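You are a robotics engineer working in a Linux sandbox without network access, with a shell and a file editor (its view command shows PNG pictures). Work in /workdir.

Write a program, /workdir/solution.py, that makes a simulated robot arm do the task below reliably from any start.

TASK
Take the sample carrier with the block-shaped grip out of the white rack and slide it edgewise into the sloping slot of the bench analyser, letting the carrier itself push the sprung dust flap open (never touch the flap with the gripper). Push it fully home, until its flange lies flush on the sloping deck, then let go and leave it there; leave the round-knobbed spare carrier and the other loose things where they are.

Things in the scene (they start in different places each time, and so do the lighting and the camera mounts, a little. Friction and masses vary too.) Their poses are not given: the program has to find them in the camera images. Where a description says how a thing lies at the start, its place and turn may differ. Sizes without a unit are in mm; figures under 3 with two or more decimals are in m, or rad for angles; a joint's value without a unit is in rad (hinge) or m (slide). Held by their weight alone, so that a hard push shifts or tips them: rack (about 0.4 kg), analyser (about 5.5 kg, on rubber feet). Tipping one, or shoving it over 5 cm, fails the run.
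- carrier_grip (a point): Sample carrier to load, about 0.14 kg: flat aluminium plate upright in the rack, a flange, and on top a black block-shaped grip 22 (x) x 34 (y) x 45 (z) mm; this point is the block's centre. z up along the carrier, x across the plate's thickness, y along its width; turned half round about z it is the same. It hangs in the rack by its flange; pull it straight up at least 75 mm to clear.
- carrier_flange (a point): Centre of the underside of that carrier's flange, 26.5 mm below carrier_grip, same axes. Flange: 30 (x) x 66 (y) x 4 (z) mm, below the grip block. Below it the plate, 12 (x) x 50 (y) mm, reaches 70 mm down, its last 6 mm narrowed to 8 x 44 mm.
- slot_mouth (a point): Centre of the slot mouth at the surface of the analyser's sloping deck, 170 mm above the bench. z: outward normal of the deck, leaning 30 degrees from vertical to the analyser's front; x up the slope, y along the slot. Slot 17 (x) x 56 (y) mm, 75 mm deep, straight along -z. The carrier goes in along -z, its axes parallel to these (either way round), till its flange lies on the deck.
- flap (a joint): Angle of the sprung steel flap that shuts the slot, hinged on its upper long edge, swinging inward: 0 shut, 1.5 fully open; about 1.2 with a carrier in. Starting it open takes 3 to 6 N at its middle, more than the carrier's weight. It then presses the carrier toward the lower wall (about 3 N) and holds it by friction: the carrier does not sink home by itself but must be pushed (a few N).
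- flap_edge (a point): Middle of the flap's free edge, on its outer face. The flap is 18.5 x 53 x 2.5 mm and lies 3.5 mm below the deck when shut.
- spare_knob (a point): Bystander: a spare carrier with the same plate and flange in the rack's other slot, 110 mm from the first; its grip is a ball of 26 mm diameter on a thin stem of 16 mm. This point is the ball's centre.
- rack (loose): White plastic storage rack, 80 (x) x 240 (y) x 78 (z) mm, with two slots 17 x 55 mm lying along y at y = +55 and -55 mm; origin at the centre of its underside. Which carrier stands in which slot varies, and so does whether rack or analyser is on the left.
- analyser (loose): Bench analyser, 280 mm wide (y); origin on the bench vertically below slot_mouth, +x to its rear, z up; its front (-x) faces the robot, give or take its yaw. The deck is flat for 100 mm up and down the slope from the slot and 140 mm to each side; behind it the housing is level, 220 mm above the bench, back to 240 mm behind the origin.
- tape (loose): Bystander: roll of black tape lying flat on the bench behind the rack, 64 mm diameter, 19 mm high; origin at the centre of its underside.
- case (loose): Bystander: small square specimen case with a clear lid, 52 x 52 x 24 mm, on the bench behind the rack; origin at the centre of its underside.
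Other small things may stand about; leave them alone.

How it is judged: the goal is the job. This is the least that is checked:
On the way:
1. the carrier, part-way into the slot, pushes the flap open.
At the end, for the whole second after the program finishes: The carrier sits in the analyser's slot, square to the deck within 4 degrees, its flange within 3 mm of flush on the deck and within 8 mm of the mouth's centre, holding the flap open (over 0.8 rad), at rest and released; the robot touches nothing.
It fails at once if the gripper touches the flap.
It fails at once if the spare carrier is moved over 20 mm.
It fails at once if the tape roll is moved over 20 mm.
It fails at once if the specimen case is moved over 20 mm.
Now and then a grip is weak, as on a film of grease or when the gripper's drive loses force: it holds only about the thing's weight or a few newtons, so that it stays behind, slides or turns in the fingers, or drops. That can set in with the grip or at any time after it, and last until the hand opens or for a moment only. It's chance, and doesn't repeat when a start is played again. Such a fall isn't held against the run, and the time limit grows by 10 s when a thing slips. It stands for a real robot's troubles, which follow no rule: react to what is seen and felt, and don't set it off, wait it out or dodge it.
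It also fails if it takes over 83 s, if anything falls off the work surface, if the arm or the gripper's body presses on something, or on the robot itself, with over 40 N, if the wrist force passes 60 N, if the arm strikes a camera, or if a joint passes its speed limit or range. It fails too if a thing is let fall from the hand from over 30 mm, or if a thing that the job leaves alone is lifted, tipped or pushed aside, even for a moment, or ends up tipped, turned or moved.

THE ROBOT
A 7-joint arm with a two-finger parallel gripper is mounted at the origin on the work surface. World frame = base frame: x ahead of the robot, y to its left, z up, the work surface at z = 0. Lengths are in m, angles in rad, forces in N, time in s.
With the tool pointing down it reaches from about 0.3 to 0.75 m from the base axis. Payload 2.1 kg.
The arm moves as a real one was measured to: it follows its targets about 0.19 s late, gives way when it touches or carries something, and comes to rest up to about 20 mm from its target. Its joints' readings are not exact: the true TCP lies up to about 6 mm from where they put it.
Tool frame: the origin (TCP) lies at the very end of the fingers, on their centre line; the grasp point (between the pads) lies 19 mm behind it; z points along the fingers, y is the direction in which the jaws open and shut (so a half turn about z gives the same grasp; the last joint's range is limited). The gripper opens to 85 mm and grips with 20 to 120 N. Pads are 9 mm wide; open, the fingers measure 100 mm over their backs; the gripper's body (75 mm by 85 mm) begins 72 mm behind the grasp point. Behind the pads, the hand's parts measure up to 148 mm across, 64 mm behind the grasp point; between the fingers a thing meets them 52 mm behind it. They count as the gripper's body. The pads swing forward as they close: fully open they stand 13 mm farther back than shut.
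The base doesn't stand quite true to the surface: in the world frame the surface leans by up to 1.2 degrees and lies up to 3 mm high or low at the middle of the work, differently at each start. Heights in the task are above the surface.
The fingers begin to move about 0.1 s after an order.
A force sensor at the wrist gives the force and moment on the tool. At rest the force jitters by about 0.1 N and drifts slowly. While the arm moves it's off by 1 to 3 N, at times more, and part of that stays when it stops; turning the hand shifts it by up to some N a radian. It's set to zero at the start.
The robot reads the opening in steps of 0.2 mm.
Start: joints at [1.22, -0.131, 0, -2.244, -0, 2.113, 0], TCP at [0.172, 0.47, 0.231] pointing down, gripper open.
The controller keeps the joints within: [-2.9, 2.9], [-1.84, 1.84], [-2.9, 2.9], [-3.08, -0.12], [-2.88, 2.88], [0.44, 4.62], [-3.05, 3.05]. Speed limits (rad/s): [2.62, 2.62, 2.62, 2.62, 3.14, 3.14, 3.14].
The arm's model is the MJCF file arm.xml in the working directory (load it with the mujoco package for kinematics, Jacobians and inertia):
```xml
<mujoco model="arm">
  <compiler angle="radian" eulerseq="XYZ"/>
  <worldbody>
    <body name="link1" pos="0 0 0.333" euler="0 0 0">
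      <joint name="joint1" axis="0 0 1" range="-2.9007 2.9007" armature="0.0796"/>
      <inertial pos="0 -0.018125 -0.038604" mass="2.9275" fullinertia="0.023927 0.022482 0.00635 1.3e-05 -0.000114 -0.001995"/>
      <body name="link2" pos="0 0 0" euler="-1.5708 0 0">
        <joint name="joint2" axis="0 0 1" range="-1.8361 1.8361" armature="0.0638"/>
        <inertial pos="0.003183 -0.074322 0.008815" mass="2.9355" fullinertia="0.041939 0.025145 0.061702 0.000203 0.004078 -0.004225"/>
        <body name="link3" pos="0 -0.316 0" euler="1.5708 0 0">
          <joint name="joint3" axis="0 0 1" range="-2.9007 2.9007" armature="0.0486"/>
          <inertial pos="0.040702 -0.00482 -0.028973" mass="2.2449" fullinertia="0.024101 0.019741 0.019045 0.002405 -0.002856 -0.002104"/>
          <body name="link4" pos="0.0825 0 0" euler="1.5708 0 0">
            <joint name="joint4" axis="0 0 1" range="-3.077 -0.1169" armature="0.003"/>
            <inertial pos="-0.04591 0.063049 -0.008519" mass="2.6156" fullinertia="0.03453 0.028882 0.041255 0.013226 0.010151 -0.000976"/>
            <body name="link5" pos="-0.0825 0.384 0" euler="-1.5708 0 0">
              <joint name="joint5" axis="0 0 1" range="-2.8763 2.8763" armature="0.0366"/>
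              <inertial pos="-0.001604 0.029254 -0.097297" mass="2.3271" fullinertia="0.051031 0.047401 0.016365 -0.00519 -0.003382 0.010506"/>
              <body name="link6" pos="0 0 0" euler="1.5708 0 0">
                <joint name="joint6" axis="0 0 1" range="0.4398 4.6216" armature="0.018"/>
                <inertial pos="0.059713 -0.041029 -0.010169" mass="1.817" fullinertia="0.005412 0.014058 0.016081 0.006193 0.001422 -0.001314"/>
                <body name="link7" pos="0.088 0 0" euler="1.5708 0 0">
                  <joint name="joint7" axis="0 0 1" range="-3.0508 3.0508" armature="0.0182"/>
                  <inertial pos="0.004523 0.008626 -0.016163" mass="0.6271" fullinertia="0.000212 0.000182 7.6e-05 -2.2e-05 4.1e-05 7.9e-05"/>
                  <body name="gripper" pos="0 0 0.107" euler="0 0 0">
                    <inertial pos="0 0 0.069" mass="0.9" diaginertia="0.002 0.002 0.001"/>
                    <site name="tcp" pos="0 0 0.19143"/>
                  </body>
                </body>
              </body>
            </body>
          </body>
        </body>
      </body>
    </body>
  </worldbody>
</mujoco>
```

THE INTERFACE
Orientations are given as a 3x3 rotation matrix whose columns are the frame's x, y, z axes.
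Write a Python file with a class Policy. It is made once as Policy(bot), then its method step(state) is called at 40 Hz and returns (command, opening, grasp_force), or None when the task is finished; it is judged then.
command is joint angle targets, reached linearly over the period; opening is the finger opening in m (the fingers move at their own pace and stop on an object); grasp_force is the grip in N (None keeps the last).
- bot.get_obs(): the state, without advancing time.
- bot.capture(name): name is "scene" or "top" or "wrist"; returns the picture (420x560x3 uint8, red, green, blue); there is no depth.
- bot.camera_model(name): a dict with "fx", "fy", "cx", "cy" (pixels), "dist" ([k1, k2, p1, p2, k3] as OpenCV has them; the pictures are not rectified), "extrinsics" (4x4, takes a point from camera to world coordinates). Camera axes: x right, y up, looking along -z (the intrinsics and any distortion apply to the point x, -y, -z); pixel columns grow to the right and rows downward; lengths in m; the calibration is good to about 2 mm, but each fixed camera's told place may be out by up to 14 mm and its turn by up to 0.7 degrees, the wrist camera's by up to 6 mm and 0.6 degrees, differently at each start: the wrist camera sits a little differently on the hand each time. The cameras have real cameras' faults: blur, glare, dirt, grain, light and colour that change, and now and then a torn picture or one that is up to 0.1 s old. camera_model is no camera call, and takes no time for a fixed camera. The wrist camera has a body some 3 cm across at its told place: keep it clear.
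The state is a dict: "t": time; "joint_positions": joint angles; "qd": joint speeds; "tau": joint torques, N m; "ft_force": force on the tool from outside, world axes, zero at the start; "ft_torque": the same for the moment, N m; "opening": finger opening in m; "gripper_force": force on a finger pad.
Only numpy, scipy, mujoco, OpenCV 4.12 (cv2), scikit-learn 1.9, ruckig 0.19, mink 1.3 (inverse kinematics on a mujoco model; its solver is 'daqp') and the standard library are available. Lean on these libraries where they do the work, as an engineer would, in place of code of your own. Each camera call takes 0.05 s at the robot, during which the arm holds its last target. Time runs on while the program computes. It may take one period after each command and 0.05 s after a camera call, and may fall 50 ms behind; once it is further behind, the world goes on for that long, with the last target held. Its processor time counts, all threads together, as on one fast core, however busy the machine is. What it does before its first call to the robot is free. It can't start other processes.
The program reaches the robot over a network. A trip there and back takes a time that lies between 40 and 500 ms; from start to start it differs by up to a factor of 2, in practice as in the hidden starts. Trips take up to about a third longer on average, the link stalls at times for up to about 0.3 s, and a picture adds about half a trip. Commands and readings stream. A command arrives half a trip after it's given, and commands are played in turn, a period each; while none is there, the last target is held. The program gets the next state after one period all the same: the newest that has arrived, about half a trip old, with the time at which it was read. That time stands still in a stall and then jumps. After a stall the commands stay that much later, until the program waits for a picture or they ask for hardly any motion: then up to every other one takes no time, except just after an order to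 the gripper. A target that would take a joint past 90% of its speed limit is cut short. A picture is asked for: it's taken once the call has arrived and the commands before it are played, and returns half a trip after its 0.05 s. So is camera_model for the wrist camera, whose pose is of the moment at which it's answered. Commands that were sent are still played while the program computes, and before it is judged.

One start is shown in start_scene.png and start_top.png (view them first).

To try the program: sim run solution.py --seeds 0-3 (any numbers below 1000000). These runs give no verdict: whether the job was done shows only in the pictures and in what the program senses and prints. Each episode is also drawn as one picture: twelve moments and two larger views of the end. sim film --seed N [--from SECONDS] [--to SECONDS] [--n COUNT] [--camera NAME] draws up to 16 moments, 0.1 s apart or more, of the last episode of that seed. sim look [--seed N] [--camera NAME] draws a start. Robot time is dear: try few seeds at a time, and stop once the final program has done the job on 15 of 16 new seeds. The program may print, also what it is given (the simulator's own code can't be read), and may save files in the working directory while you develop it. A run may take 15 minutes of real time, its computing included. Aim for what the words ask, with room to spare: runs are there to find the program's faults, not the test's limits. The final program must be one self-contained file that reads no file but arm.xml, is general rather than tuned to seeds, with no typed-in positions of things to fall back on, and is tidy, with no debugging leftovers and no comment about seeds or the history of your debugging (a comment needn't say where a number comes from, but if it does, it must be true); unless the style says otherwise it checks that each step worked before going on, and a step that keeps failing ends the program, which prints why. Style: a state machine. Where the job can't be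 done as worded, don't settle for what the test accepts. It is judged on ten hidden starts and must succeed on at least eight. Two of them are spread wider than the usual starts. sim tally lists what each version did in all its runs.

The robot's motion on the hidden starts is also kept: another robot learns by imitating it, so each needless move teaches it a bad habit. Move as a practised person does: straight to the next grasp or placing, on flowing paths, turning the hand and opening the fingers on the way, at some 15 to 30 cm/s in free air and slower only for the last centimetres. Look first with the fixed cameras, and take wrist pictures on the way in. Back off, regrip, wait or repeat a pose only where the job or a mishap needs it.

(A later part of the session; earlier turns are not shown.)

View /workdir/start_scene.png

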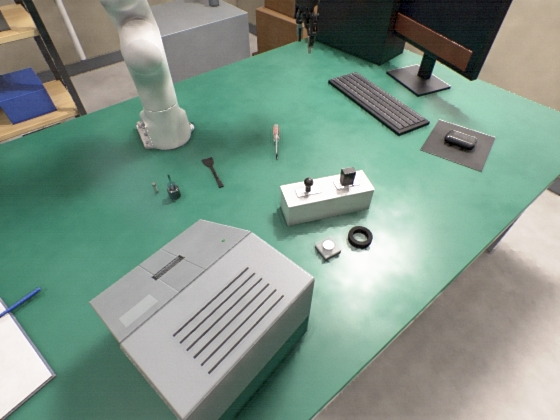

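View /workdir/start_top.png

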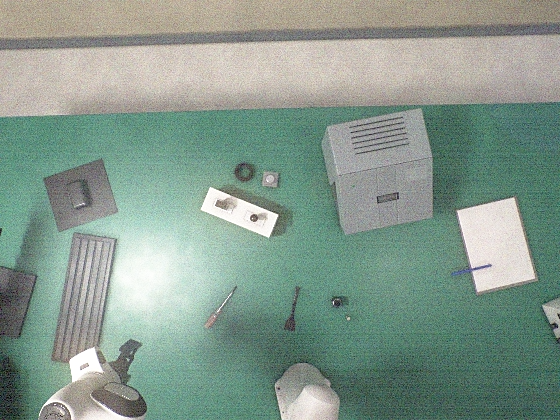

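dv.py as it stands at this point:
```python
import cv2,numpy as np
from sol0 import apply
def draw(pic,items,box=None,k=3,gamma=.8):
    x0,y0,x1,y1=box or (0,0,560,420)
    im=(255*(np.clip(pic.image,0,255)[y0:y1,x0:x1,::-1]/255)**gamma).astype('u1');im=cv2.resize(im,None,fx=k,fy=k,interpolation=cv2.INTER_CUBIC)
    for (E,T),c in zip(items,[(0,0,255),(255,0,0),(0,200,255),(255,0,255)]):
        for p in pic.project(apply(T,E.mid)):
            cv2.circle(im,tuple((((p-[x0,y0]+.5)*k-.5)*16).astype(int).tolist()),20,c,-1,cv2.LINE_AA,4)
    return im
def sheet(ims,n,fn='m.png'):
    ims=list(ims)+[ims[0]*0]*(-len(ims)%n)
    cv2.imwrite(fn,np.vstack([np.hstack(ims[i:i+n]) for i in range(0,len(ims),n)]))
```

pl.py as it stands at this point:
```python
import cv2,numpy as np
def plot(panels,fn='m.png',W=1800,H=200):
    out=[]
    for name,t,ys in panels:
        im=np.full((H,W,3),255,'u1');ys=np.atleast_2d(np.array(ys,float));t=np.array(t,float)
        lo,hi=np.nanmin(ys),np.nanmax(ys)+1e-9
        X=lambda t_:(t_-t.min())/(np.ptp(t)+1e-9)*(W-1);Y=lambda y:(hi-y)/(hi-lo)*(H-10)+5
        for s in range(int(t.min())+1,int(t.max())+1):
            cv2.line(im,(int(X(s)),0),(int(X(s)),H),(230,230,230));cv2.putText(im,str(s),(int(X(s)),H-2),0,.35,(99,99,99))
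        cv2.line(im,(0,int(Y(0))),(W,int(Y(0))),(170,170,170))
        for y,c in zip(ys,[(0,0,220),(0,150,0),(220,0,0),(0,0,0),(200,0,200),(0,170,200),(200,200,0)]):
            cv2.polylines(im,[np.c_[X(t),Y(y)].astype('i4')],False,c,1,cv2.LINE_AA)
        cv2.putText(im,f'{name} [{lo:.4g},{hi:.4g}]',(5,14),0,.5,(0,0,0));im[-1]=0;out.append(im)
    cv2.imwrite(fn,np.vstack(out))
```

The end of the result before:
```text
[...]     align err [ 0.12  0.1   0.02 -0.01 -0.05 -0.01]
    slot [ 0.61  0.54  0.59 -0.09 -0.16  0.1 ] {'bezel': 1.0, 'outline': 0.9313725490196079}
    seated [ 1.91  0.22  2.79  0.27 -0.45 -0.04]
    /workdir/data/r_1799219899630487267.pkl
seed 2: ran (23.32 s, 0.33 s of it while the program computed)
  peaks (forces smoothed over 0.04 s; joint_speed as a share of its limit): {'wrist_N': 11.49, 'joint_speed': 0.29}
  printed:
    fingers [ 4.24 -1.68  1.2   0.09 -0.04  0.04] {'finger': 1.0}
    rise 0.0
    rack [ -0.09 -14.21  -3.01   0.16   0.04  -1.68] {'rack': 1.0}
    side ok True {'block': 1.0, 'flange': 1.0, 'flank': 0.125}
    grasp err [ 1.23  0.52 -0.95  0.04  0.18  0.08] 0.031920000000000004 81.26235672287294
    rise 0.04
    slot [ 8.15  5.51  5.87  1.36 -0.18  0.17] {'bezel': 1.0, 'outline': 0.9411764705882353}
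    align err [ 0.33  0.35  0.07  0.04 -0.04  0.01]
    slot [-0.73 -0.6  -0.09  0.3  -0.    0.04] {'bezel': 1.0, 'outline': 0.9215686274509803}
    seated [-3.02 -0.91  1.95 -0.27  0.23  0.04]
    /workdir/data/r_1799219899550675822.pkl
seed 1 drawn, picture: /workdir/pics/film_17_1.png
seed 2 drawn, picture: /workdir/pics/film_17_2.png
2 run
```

```bash
cd /workdir; cat > show.py <<'E'
import sys,pickle,glob
from sol0 import *
from dv import *
from pl import plot
def load(f): return pickle.load(open(f,'rb'))
def pics(fs,first=2):
    rows=[[p['im'][...,::-1] for p in load(f)['pics'][first:]] for f in fs];n=max(map(len,rows))
    cv2.imwrite('m.png',np.hstack([np.vstack(r+[r[0]*0]*(n-len(r))) for r in rows]))
def trace(f,fn='m2.png',t0=0):
    d=load(f);L=d['log'][int(t0*40):];arm=Arm();S=d['end']['slot'];H=d['end']['held'];t=np.arange(len(L))/40+t0
    tip=lambda q:(inv(S)@arm.tool(q)@H@shift(z=-.07))[:3,3]*1e3
    a=np.array([tip(l[0]['joint_positions']) for l in L]);r=np.array([tip(l[2]) for l in L])
    F=np.array([l[0]['ft_force'] for l in L])@S[:3,:3];Tq=np.array([l[0]['ft_torque'] for l in L])@S[:3,:3]
    plot([('tip xy, ref',t,np.clip(np.c_[a[:,:2],r[:,:2]],-8,8).T),('tip z',t,np.clip([a[:,2],r[:,2]],-80,60)),('F slot',t,F.T),('T',t,Tq.T),
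     ('open/gripF',t,[[l[0]['opening']*1e3 for l in L],[l[0]['gripper_force'] for l in L]]),('bias',t,np.array([l[3] for l in L]).T),
     ('speed',t[1:],[np.linalg.norm(np.diff([arm.tool(l[k] if k else l[0]['joint_positions'])[:3,3] for l in L],axis=0),axis=1)*40 for k in(0,2)])],fn)
if __name__=='__main__':
    fs=sys.argv[1:];pics(fs);trace(fs[0])
    np.set_printoptions(precision=2,suppress=True)
    for f in fs: print(np.array([p['zero'] for p in load(f)['pics'][2:]]))
E
python show.py data/r_1799219899630487267.pkl data/r_1799219899550675822.pkl
```

View /workdir/m.png

View /workdir/m2.png

View /workdir/pics/film_17_1.png

```text
[[-0.24  0.45 -0.22  0.06  0.01  0.01 -0.02]
 [-0.29  0.38 -0.21  0.11  0.03  0.01 -0.04]
 [ 0.16  0.51  0.17  0.01 -0.03 -0.06  0.01]
 [ 0.18  0.52  0.19 -0.02 -0.04 -0.02  0.03]
 [ 0.19  0.48  0.17  0.03 -0.01 -0.04  0.04]
 [ 0.19  0.51  0.17 -0.03 -0.04 -0.05  0.01]]
[[-0.37  0.22 -0.38 -0.01 -0.   -0.02 -0.04]
 [-0.42  0.22 -0.39 -0.01  0.01  0.   -0.01]
 [-0.31 -0.07 -0.33 -0.16  0.01 -0.06  0.01]
 [-0.33 -0.08 -0.31 -0.17  0.   -0.04  0.03]
 [-0.39 -0.07 -0.32 -0.17  0.   -0.01  0.03]
 [-0.31 -0.05 -0.32 -0.18  0.02 -0.04  0.02]]
```

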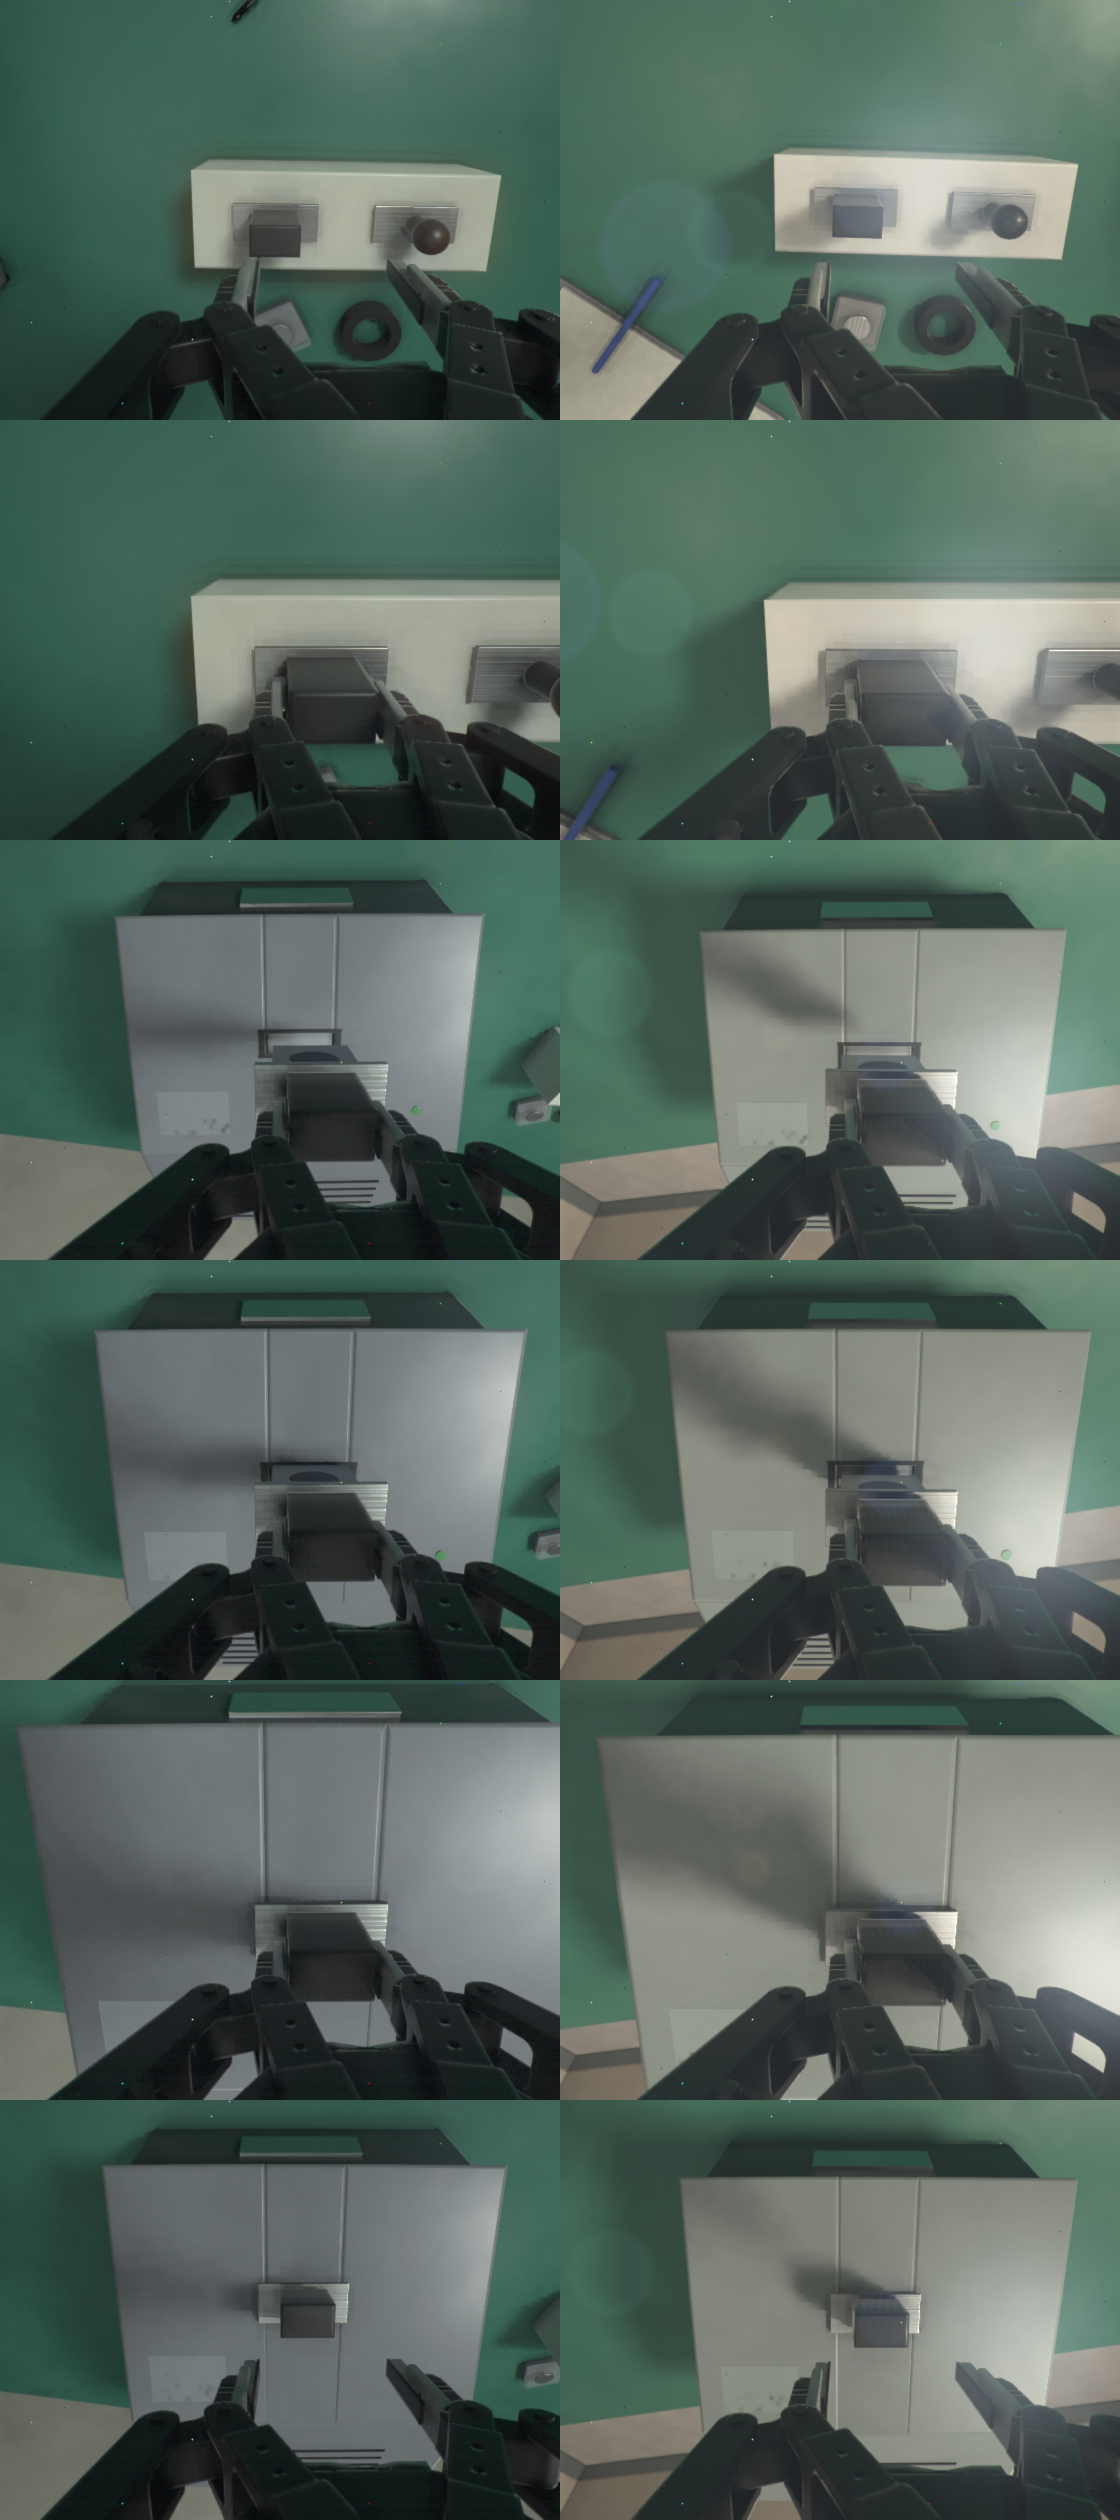

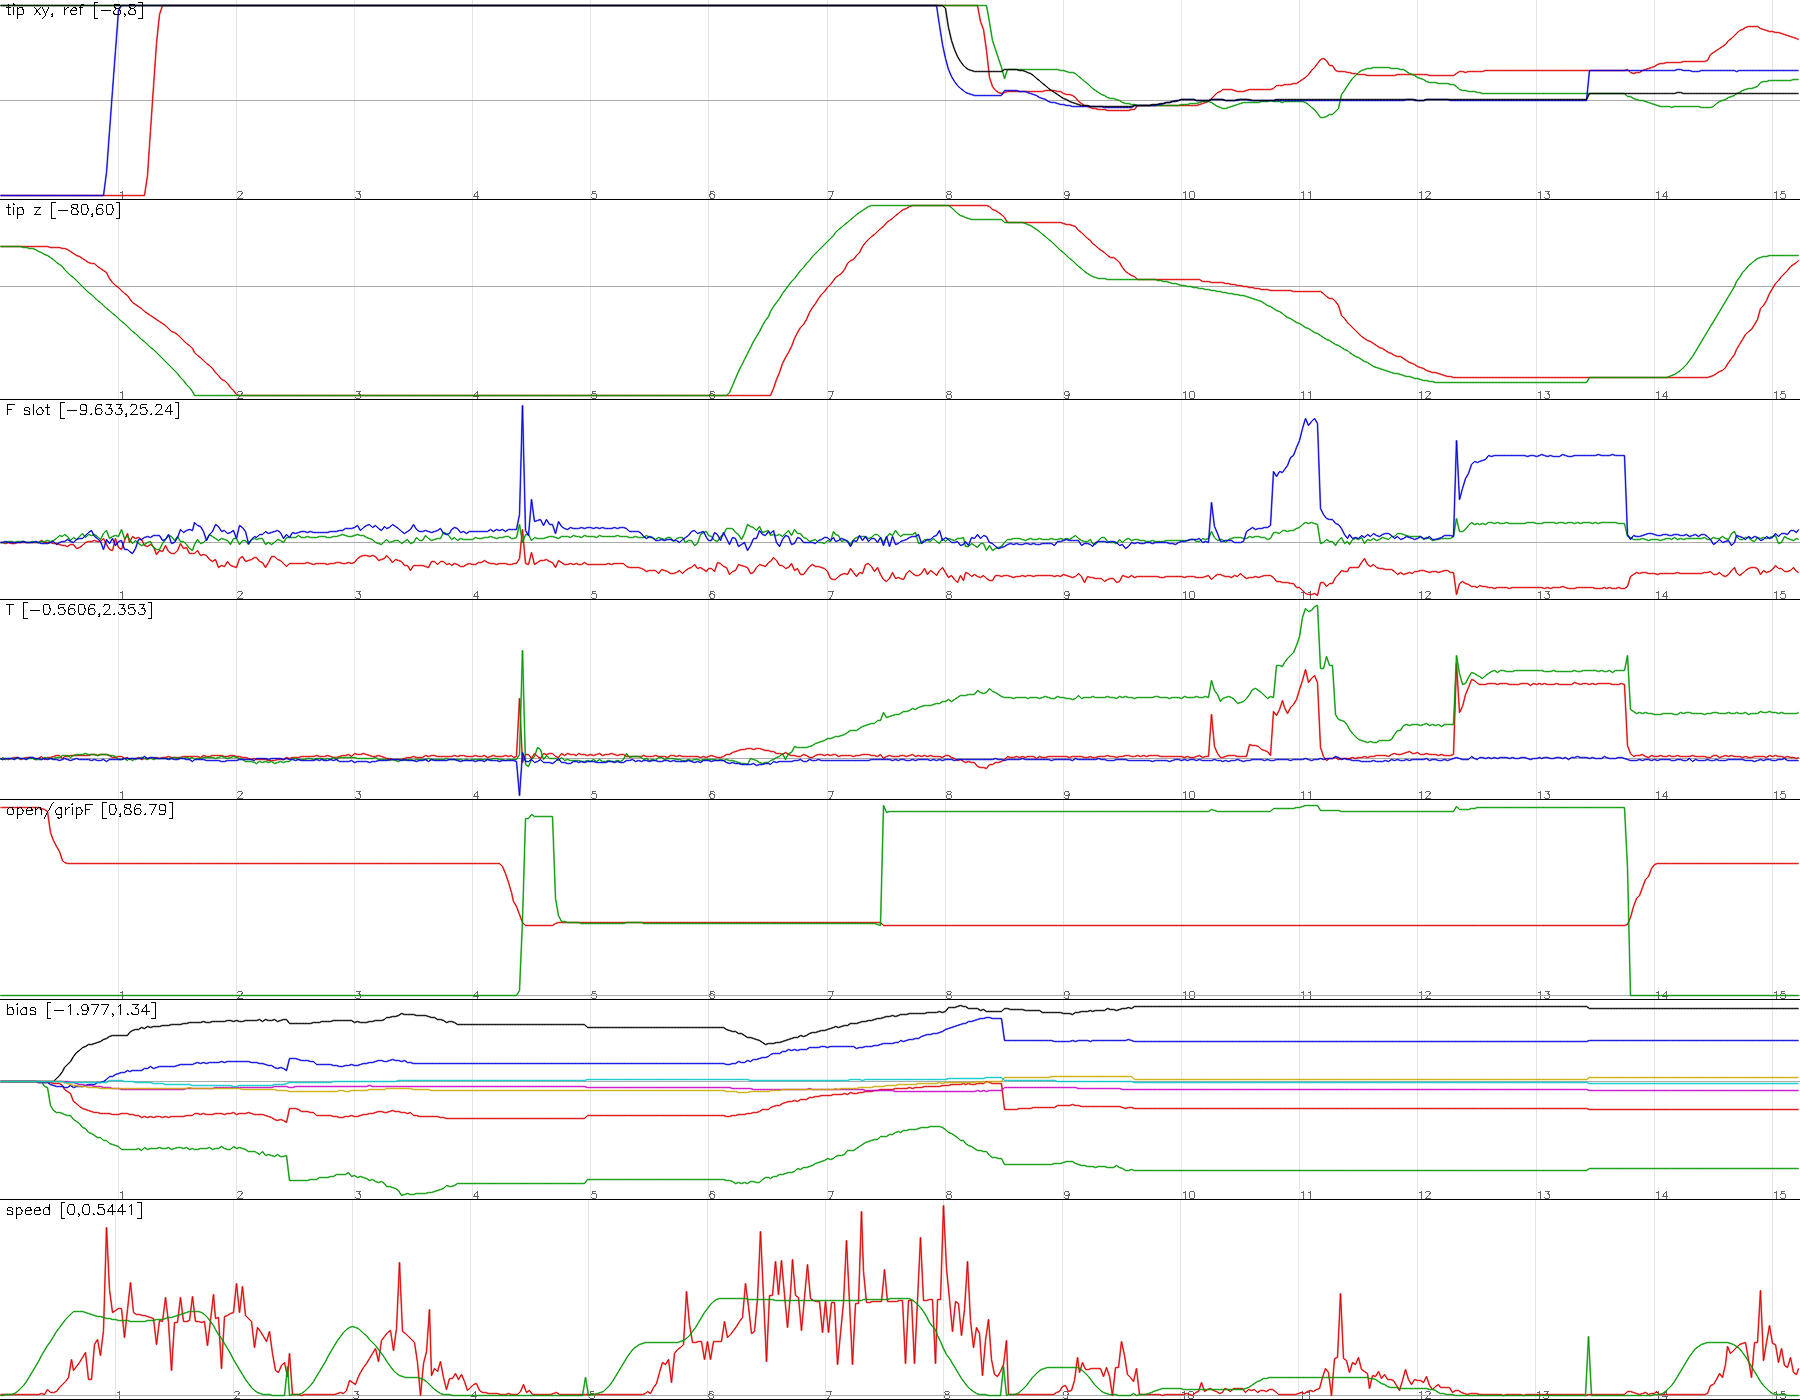

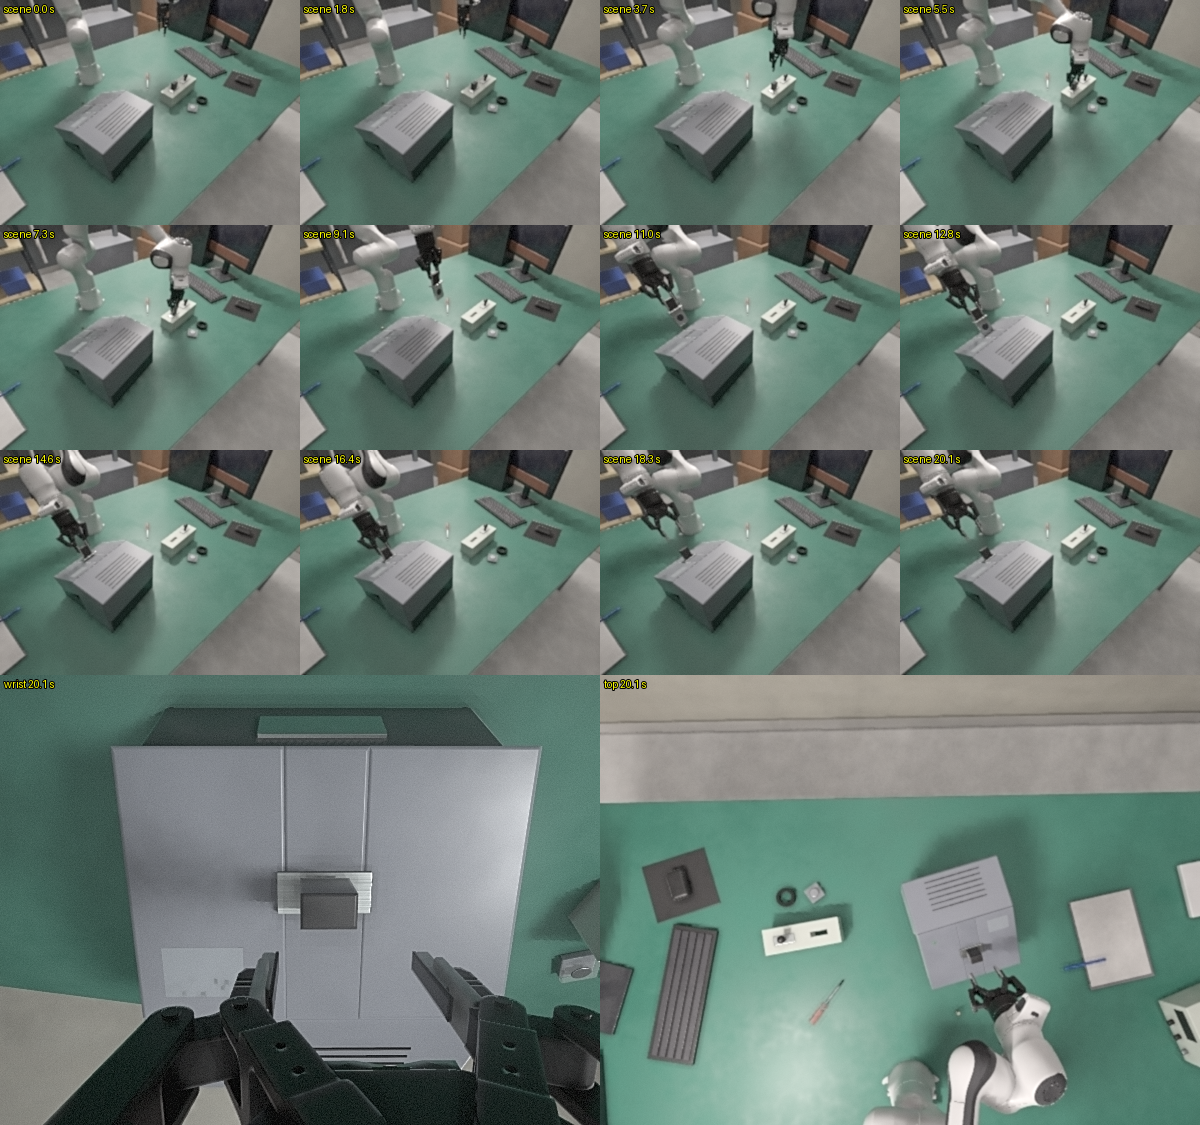

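```bash
cd /workdir; cat > t5.py <<'E'
from show import *
E=Edges(mirrored([((-15,0,4),(-15,33,4),'f',None),((-15,33,4),(15,33,4),'f',None),((-11,0,4),(-11,17,4),'f',None),((-11,17,4),(-11,17,49),'f',None),((-11,0,49),(-11,17,49),'f',None),((11,0,49),(11,17,49),'f',None),((-11,17,49),(11,17,49),'f',None),
((-6,0,-64),(-6,25,-64),'f',None),((-6,25,-64),(-6,25,-30),'f',None)]),5)
out=[]
for f in sys.argv[1:]:
    d=load(f);arm=Arm()
    for p in d['pics'][3:6]:
        pic=Picture(p['im'],p['model'],p['pose']);T=arm.tool(p['st']['joint_positions'])@d['end']['held']
        out.append(draw(pic,[(E,T)],(245,180,405,340),4,.6))
sheet(out,3)
E
python t5.py data/r_1799219899630487267.pkl data/r_1799219899550675822.pkl
```

View /workdir/m.png

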